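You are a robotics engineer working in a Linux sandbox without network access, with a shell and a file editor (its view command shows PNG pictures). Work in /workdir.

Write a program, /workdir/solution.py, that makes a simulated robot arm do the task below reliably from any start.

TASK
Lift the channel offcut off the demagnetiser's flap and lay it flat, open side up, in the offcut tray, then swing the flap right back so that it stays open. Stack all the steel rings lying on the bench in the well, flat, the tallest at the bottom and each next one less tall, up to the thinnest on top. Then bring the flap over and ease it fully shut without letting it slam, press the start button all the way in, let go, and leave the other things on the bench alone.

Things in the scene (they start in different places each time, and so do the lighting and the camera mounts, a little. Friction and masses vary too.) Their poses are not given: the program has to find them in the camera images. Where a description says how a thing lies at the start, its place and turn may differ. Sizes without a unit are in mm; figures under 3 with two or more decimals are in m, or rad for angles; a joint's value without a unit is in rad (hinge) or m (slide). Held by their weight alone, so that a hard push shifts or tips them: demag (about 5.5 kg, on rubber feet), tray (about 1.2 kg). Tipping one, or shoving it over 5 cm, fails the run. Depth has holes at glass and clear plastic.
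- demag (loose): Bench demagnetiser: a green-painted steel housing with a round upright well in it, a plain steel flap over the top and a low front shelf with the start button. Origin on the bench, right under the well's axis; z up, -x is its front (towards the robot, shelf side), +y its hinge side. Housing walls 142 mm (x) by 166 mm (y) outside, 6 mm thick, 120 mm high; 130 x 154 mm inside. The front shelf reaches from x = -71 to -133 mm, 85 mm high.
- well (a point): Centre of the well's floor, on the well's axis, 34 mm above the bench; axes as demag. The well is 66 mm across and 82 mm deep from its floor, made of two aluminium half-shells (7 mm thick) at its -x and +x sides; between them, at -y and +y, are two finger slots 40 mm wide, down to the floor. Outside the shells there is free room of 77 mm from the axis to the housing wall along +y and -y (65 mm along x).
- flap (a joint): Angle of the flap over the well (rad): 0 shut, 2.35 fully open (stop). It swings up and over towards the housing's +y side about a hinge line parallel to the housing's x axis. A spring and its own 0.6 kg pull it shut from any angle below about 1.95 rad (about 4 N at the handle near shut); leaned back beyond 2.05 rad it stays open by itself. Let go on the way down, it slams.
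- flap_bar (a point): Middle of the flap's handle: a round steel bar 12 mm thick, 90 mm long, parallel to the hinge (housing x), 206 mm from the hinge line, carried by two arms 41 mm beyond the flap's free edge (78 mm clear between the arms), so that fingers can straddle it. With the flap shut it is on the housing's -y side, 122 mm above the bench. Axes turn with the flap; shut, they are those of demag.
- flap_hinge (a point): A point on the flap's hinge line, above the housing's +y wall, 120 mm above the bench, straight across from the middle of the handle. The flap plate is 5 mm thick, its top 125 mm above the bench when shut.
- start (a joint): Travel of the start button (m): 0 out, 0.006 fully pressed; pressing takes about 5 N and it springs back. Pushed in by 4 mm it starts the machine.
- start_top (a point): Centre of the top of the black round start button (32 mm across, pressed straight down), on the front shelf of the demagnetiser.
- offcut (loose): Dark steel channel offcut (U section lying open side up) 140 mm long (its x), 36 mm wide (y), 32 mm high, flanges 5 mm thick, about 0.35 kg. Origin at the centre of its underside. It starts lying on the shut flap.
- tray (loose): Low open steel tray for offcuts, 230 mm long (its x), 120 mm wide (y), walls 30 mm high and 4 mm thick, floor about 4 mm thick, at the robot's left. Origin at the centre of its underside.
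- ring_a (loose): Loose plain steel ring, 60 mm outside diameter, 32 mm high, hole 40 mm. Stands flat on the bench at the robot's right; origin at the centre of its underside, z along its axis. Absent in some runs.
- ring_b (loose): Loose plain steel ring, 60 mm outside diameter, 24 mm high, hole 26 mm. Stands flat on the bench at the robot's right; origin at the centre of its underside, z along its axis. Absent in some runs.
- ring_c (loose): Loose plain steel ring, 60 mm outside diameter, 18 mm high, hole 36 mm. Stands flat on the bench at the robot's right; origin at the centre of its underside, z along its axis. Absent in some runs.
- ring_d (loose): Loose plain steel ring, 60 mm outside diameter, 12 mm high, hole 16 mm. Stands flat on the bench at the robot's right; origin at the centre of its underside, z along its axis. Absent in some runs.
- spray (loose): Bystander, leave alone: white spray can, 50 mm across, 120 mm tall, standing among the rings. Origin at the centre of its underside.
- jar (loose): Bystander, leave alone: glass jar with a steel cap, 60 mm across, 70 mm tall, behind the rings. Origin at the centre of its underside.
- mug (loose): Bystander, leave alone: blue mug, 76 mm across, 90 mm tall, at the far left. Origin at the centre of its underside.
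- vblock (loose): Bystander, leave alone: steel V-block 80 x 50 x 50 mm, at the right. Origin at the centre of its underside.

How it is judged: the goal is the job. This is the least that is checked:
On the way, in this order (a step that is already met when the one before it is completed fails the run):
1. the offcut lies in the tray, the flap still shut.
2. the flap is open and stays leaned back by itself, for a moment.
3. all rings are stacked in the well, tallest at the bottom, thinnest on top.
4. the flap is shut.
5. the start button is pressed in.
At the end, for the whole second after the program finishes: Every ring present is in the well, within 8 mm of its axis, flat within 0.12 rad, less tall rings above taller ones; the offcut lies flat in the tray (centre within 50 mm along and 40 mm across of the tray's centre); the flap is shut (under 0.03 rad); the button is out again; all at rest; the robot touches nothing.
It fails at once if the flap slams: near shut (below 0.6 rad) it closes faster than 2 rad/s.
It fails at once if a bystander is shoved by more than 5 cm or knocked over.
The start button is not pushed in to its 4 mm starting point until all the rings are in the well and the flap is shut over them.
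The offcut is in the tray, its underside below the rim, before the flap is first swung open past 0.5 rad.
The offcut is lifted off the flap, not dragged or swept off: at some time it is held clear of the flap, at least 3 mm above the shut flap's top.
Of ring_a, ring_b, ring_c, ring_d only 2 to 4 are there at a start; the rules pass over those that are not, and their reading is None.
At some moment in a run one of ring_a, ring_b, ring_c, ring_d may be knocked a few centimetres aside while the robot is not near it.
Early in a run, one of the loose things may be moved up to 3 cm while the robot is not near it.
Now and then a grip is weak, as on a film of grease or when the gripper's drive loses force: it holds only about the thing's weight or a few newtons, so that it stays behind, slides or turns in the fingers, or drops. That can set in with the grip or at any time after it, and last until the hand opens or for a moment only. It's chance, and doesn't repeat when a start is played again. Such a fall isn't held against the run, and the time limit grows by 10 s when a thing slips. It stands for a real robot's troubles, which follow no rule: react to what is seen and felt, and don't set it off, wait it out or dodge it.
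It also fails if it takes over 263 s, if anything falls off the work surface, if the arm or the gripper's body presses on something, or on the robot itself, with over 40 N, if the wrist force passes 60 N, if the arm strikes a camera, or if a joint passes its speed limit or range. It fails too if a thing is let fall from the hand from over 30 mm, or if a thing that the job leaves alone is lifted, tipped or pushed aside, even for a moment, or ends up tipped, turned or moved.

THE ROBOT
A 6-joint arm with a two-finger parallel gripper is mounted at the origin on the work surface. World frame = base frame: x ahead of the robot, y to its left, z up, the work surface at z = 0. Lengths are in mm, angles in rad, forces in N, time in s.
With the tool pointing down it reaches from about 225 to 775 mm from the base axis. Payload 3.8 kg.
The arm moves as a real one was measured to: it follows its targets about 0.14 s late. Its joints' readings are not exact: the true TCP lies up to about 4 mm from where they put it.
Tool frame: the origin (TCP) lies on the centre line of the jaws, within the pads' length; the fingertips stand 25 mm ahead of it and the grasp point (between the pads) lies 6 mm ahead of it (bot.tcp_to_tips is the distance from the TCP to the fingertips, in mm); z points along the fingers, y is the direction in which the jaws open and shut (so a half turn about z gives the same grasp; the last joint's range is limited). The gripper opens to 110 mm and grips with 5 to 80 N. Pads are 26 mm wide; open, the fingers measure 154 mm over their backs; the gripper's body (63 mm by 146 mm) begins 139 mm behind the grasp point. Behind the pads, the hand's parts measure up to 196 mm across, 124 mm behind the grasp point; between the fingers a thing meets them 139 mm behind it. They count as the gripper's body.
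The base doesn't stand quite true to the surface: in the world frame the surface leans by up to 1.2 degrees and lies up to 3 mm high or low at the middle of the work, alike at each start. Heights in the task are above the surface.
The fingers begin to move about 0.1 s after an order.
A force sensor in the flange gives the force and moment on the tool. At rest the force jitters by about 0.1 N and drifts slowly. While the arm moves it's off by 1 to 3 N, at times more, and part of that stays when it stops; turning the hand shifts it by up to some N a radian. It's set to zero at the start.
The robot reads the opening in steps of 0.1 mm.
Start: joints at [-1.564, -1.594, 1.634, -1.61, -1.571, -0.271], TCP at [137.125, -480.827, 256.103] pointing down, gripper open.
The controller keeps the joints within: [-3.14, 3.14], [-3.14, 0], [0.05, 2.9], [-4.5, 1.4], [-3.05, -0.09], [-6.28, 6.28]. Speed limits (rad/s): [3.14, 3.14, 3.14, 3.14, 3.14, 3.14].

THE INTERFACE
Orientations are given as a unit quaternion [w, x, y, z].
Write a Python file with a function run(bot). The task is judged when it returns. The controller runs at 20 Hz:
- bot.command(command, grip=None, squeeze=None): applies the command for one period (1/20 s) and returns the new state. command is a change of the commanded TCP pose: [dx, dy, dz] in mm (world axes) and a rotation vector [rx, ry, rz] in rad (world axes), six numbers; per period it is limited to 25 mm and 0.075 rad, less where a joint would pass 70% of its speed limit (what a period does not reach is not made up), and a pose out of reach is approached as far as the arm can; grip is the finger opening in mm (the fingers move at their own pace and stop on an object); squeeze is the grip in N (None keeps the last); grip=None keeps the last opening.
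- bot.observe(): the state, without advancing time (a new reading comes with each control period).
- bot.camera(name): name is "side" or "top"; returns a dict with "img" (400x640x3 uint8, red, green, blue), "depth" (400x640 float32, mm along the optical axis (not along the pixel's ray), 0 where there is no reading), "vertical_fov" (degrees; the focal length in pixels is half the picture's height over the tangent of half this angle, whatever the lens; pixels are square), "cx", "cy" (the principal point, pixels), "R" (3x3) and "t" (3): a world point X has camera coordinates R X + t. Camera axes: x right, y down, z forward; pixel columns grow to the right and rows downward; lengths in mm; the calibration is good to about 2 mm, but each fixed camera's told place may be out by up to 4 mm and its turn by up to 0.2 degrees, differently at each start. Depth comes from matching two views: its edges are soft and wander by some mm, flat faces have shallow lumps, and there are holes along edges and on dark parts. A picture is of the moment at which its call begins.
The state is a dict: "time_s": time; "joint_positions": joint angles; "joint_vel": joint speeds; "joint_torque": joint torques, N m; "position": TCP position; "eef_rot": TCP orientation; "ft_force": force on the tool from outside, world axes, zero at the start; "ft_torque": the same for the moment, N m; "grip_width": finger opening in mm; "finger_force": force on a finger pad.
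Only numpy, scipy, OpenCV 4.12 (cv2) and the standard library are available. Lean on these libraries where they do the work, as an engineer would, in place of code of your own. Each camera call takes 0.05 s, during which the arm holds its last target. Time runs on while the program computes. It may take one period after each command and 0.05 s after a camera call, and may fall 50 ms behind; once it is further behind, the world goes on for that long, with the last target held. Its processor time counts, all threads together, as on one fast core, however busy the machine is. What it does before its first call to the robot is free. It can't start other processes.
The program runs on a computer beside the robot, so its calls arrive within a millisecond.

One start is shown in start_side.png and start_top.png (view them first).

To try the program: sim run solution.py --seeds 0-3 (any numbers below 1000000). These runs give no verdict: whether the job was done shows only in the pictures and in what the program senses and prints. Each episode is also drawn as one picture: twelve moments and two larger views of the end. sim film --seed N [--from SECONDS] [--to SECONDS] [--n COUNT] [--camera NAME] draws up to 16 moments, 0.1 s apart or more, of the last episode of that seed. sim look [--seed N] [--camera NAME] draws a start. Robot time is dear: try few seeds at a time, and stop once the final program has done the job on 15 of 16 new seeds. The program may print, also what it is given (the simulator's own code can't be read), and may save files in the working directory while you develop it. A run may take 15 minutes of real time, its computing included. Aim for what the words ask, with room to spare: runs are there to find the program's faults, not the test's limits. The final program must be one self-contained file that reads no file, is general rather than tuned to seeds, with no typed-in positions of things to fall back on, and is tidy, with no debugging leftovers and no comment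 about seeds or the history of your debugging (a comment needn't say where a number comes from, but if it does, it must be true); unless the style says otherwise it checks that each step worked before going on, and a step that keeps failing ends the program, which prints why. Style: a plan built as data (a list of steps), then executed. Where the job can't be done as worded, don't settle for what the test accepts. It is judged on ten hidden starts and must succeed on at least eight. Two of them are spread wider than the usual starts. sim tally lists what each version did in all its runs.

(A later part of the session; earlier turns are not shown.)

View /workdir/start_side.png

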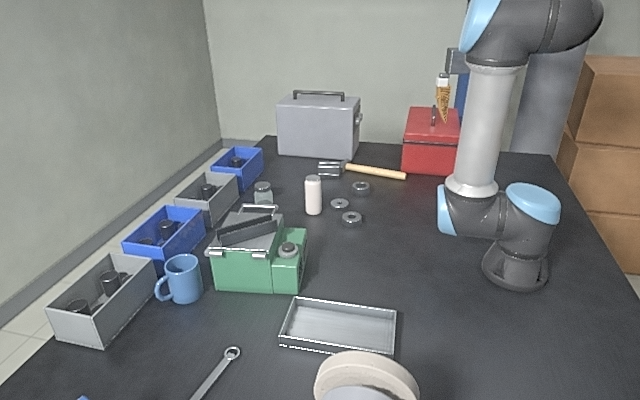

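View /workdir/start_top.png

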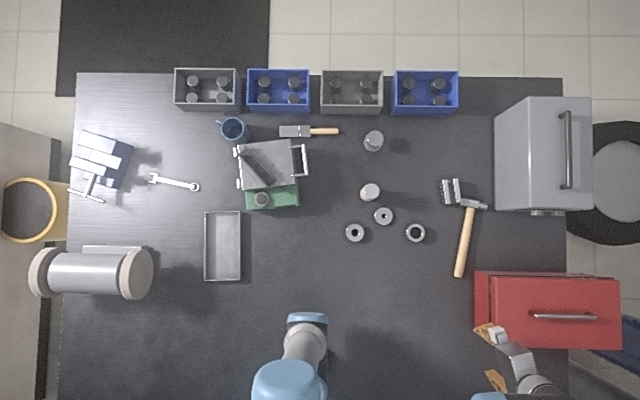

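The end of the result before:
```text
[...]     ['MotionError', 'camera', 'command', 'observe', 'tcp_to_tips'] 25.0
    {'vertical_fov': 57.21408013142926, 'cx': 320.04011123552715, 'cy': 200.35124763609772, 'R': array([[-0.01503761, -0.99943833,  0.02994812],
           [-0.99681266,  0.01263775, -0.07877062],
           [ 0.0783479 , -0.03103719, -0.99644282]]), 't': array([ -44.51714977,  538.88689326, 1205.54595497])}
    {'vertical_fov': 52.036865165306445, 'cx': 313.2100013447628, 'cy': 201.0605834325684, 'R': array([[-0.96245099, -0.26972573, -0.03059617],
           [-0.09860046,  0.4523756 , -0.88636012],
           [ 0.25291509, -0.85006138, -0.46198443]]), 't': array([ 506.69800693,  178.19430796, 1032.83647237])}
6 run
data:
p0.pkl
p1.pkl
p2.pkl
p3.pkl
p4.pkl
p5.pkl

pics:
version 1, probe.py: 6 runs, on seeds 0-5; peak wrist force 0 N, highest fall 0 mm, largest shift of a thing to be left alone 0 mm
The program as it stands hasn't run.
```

```bash
cd /workdir; cat > v1.py <<'E'
import pickle,numpy as np,cv2
def cloud(c):
    d=c['depth'];f=200/np.tan(np.radians(c['vertical_fov'])/2)
    v,u=np.mgrid[:400,:640]
    P=np.stack([(u-c['cx'])/f*d,(v-c['cy'])/f*d,d],-1)
    return (P-c['t'])@c['R']
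ims=[];
for i in range(6):
    fr=pickle.load(open(f'data/p{i}.pkl','rb'))
    c=fr['top'][0]
    P=cloud(c)
    z=P[...,2]; col=cv2.applyColorMap(np.clip((z+20)*255/200,0,255).astype(np.uint8),cv2.COLORMAP_TURBO); col[c['depth']==0]=0
    a=np.hstack([c['img'][90:310,180:480,::-1],col[90:310,180:480]])
    ims.append(cv2.resize(a,None,fx=3,fy=3,interpolation=cv2.INTER_CUBIC))
    D=np.stack([c['depth'] for c in fr['top']]); m=(D>0).all(0)
    print(np.median(D.std(0)[m]), -c['R'].T@c['t'], -fr['side'][0]['R'].T@fr['side'][0]['t'])
cv2.imwrite('a.png',np.vstack(ims[:3]));cv2.imwrite('b.png',np.vstack(ims[3:]))
ims=[]
for i in range(3):
    fr=pickle.load(open(f'data/p{i}.pkl','rb'))
    c=fr['side'][0]
    P=cloud(c)
    z=P[...,2]; col=cv2.applyColorMap(np.clip((z+20)*255/200,0,255).astype(np.uint8),cv2.COLORMAP_TURBO); col[c['depth']==0]=0
    a=np.hstack([c['img'][150:370,140:440,::-1],col[150:370,140:440]])
    ims.append(cv2.resize(a,None,fx=3,fy=3,interpolation=cv2.INTER_CUBIC))
cv2.imwrite('c.png',np.vstack(ims))
E
python3 v1.py
```

View /workdir/a.png

View /workdir/b.png

View /workdir/c.png

```text
2.6428385 [ 455.00095728  -24.29832931 1259.01947312] [241.22400414 943.21567378 632.07605046]
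2.6483228 [ 431.21354927  -25.65544439 1255.0354921 ] [260.62365482 936.35414566 647.86773316]
2.6484673 [ 440.6796544    -8.16593661 1259.55514609] [256.89875289 938.47546752 669.65222467]
2.5447793 [ 447.37433531  -35.45015394 1232.02487967] [261.6278092  921.28486862 632.81509681]
2.5985456 [ 442.04785143  -13.88570154 1245.03927417] [244.02211089 934.03312451 650.60171533]
2.71684 [ 433.33052232  -37.66644364 1257.15534507] [275.86094047 908.95931705 662.64750666]
```

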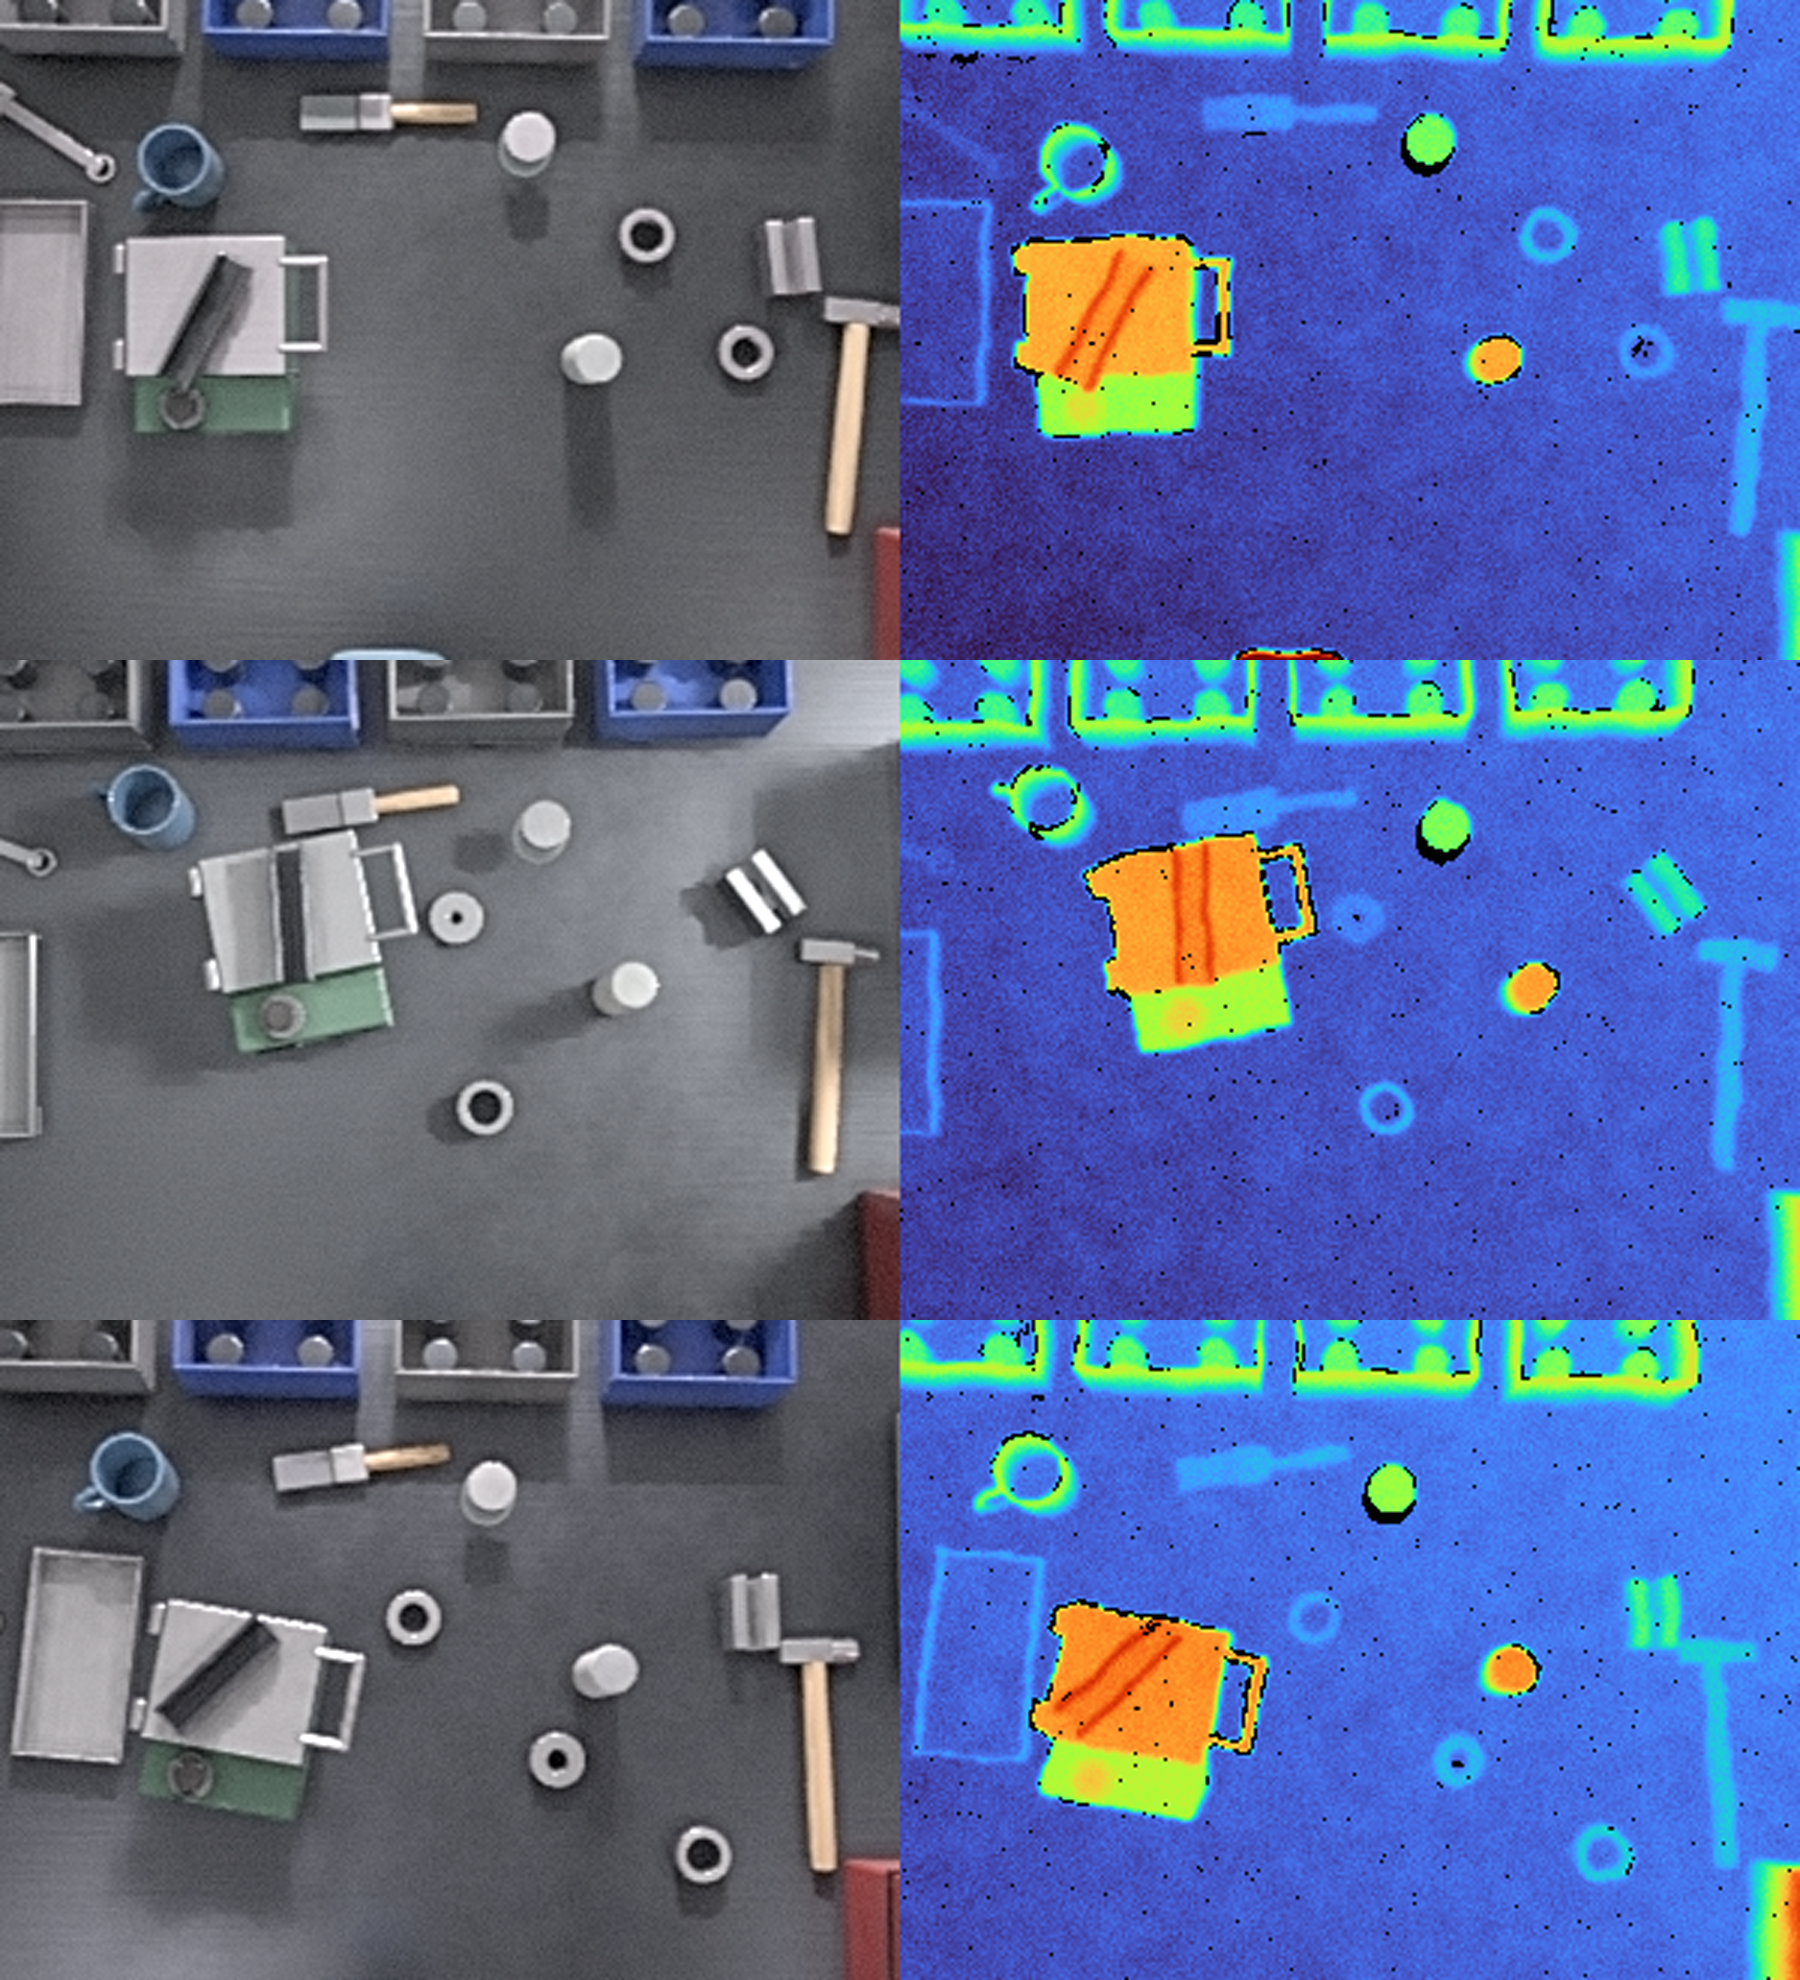

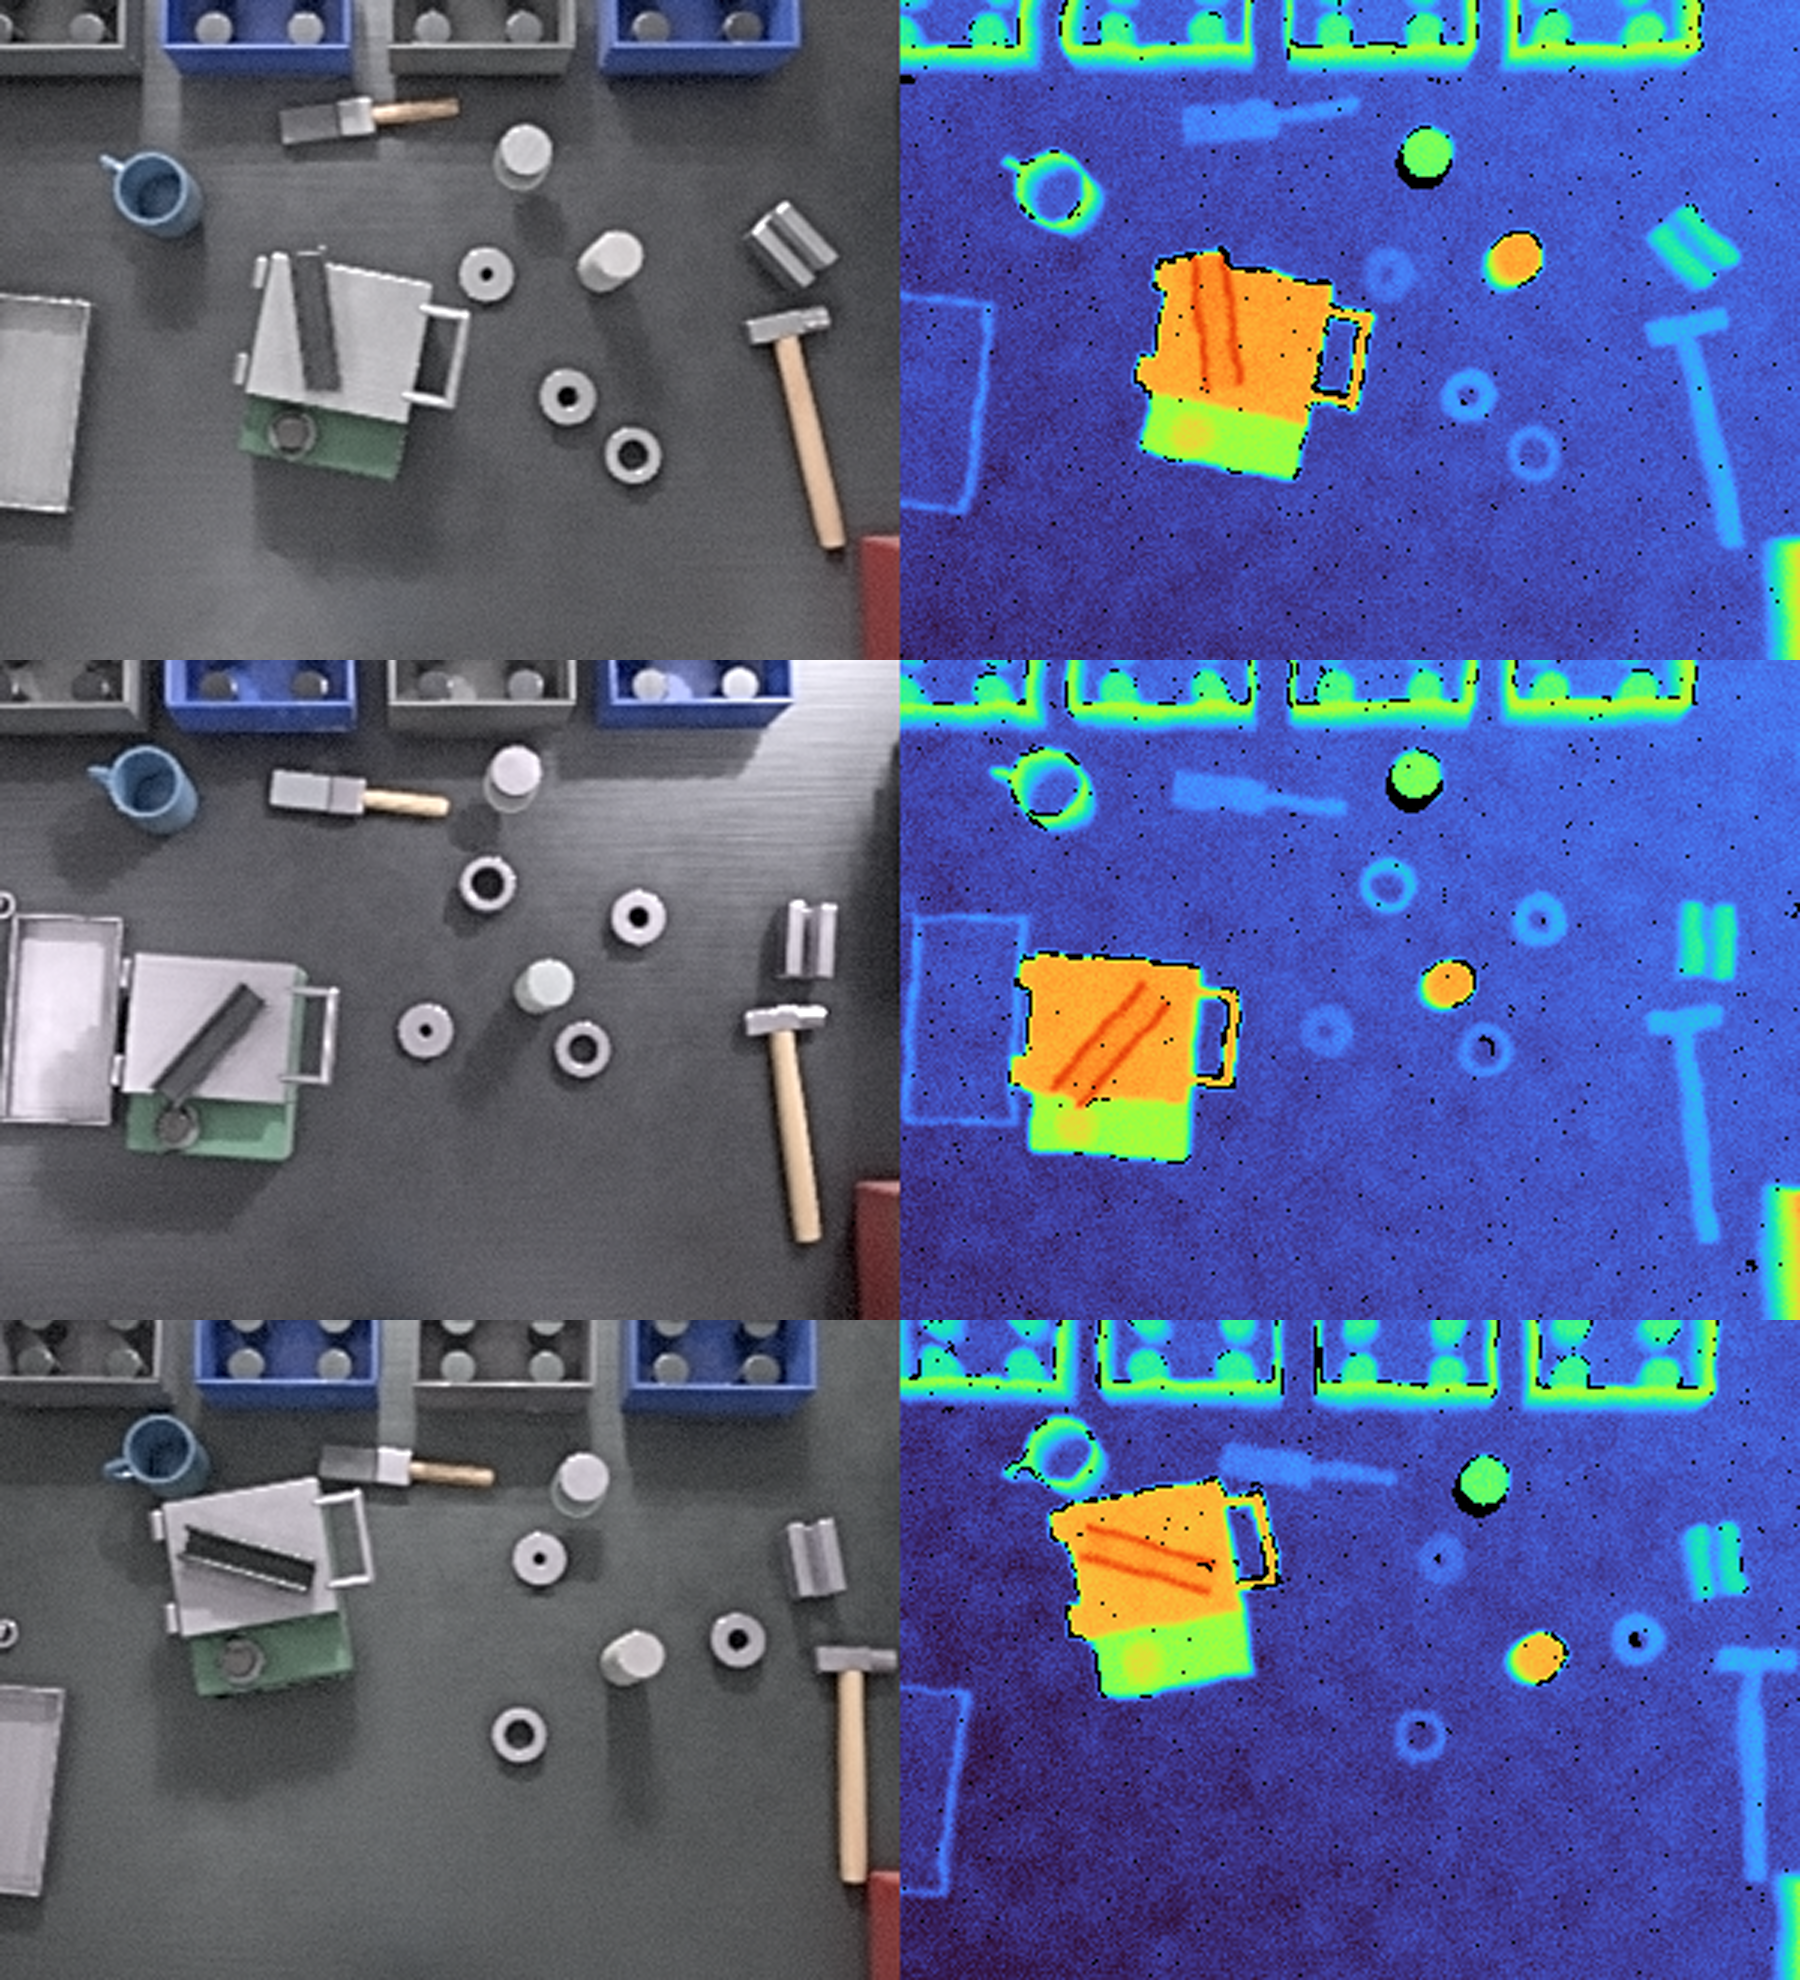

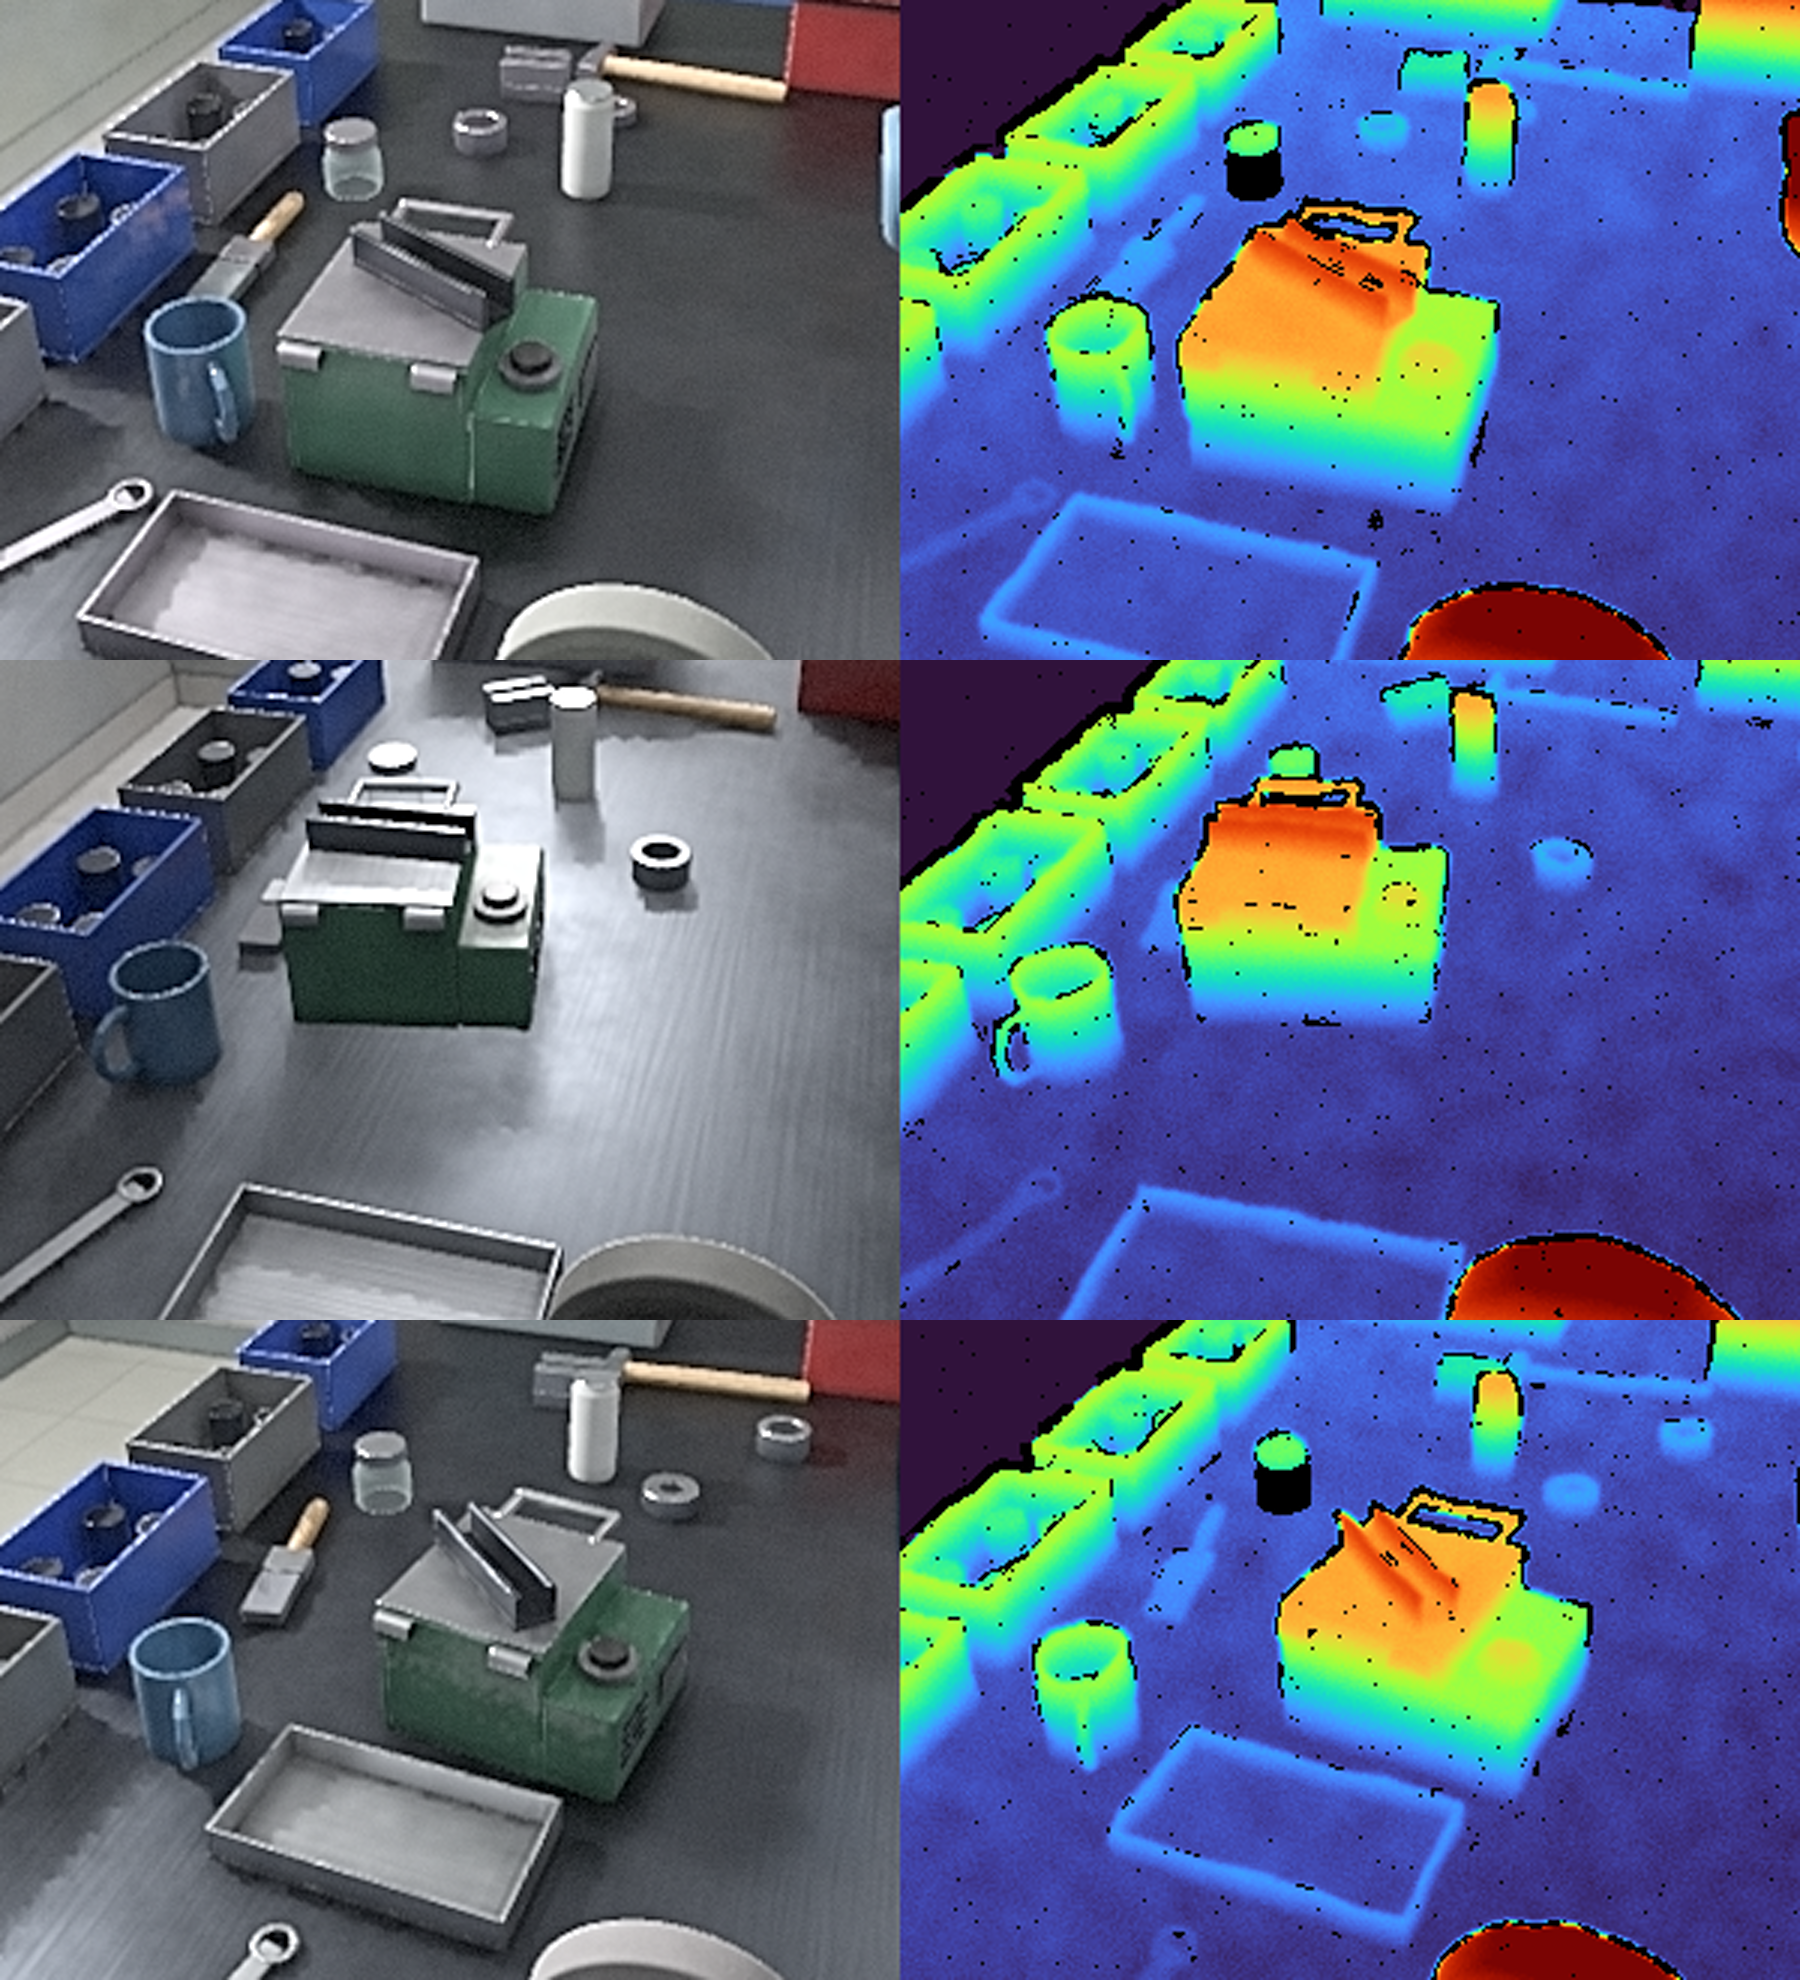

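```bash
cd /workdir; cat > probe2.py <<'E'
import numpy as np, pickle, time, os
from scipy.spatial.transform import Rotation as Rot
def down(yaw): return Rot.from_euler('z',yaw)*Rot.from_euler('x',np.pi)
def run(bot):
    s=bot.observe(); st={'p':s['position'].copy(),'r':Rot.from_quat(s['eef_rot'],scalar_first=True)}
    log=[]
    def step(p,r,**k):
        s=bot.command(np.r_[p-st['p'],(r*st['r'].inv()).as_rotvec()],**k); st['p']=p;st['r']=r
        log.append((p,r.as_quat(),s)); return s
    def move(p,r,T):
        p=np.array(p,float);p0,r0=st['p'],st['r'];rv=(r*r0.inv()).as_rotvec();n=int(T*20)
        for i in range(1,n+1):
            u=i/n;u=u*u*(3-2*u); step(p0+(p-p0)*u,Rot.from_rotvec(rv*u)*r0)
    def hold(n,**k):
        for i in range(n): s=step(st['p'],st['r'],**k)
        print(np.round(s['position']-st['p'],2),np.round(s['ft_force'],2),np.round(s['ft_torque'],3),s['grip_width'],s['finger_force'],np.round(s['joint_positions'],2))
    pics=[]
    def pic(): pics.append({'top':[bot.camera('top') for _ in range(4)],'side':[bot.camera('side') for _ in range(4)],'s':bot.observe()})
    move([300,-250,320],down(0.8),1.8);move([280,0,320],down(0),1.5);hold(10);pic()
    move([400,480,380],down(0),2.5);hold(10);pic()
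    move([400,480,380],down(np.pi/2),2);hold(10);pic()
    hold(25,grip=0,squeeze=20);pic()
    move([400,480,380],down(0),2);hold(10);pic()
    move([330,100,300],down(0),2.5);move([330,-60,60],down(0),2);hold(10);pic()
    f0=bot.observe()['ft_force'].copy()
    for i in range(200):
        s=step(st['p']-[0,0,.5],st['r'])
        if s['ft_force'][2]-f0[2]>5:break
    hold(10);move([330,-60,100],down(0),1);hold(20,grip=110)
    pickle.dump((log,pics),open('data/hand.pkl','wb'))
E
sim run probe2.py --seeds 0; cat > v2.py <<'E'
import pickle,numpy as np,cv2
log,pics=pickle.load(open('data/hand.pkl','rb'))
ims=[np.hstack([np.mean([c['img'] for c in p[n]],0).astype(np.uint8)[...,::-1] for n in('top','side')]) for p in pics]
cv2.imwrite('a.png',np.vstack(ims))
np.set_printoptions(precision=2,suppress=True,linewidth=200)
for p,q,s in log[-65:]: print(round(s['time_s'],2),p,s['position'],s['ft_force'],s['ft_torque'],s['grip_width'])
E
python3 v2.py
```

View /workdir/a.png

```text
seed 0: stopped at 26.95 s: the program stopped with an error, or used up its computing time (26.95 s)
  peaks (forces smoothed over 0.04 s; joint_speed as a share of its limit): {'wrist_N': 26.04, 'joint_speed': 0.43}
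  printed:
    Traceback (most recent call last):
      File "/workdir/probe2.py", line 30, in run
        pickle.dump((log,pics),open('data/hand.pkl','wb'))
        ~~~~~~~~~~~^^^^^^^^^^^^^^^^^^^^^^^^^^^^^^^^^^^^^^^
    OSError: [Errno 27] File too large
    [ 0.01 -0.01  0.  ] [  5.59 -12.83  -0.78] [-0.421 -0.219 -0.063] 110.544 0.0 [-0.5  -2.14  1.84 -1.27 -1.57  2.64]
    [ 0.01 -0.   -0.01] [  5.64 -12.53  -0.8 ] [-0.406 -0.223 -0.074] 110.544 0.0 [ 0.66 -1.23  0.89 -1.23 -1.57  3.8 ]
    [ 0.   -0.   -0.01] [ 1.84 -1.99  0.04] [-0.02  -0.089  0.029] 110.544 0.0 [ 0.66 -1.23  0.89 -1.23 -1.57  2.23]
    [ 0.01 -0.   -0.01] [ 2.06 -2.03 -0.02] [-0.036 -0.111  0.002] 0.448 0.0 [ 0.66 -1.23  0.89 -1.23 -1.57  2.23]
    [ 0.   -0.01  0.01] [  5.86 -13.49  -0.41] [-0.424 -0.217 -0.091] 0.448 0.0 [ 0.66 -1.23  0.89 -1.23 -1.57  3.8 ]
    [ 0. -0.  0.] [  6.1  -12.46   0.24] [-0.404 -0.236 -0.075] 0.448 0.0 [-0.59 -1.9   2.4  -2.08 -1.57  2.55]
    [ 0.35 -0.22  0.6 ] [-1.52 -8.24 24.58] [ 1.191  2.406 -0.076] 0.448 12.318623000871014 [-0.59 -1.82  2.47 -2.23 -1.57  2.55]
    [ 0.01 -0.    0.  ] [  6.08 -13.49  -0.75] [-0.456 -0.227 -0.099] 109.984 0.0 [-0.59 -1.95  2.32 -1.94 -1.57  2.55]
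seed 0 drawn, picture: /workdir/pics/film_7_0.png
1 run
Traceback (most recent call last):
  File "/workdir/v2.py", line 2, in <module>
    log,pics=pickle.load(open('data/hand.pkl','rb'))
             ~~~~~~~~~~~^^^^^^^^^^^^^^^^^^^^^^^^^^^^
_pickle.UnpicklingError: pickle data was truncated
```

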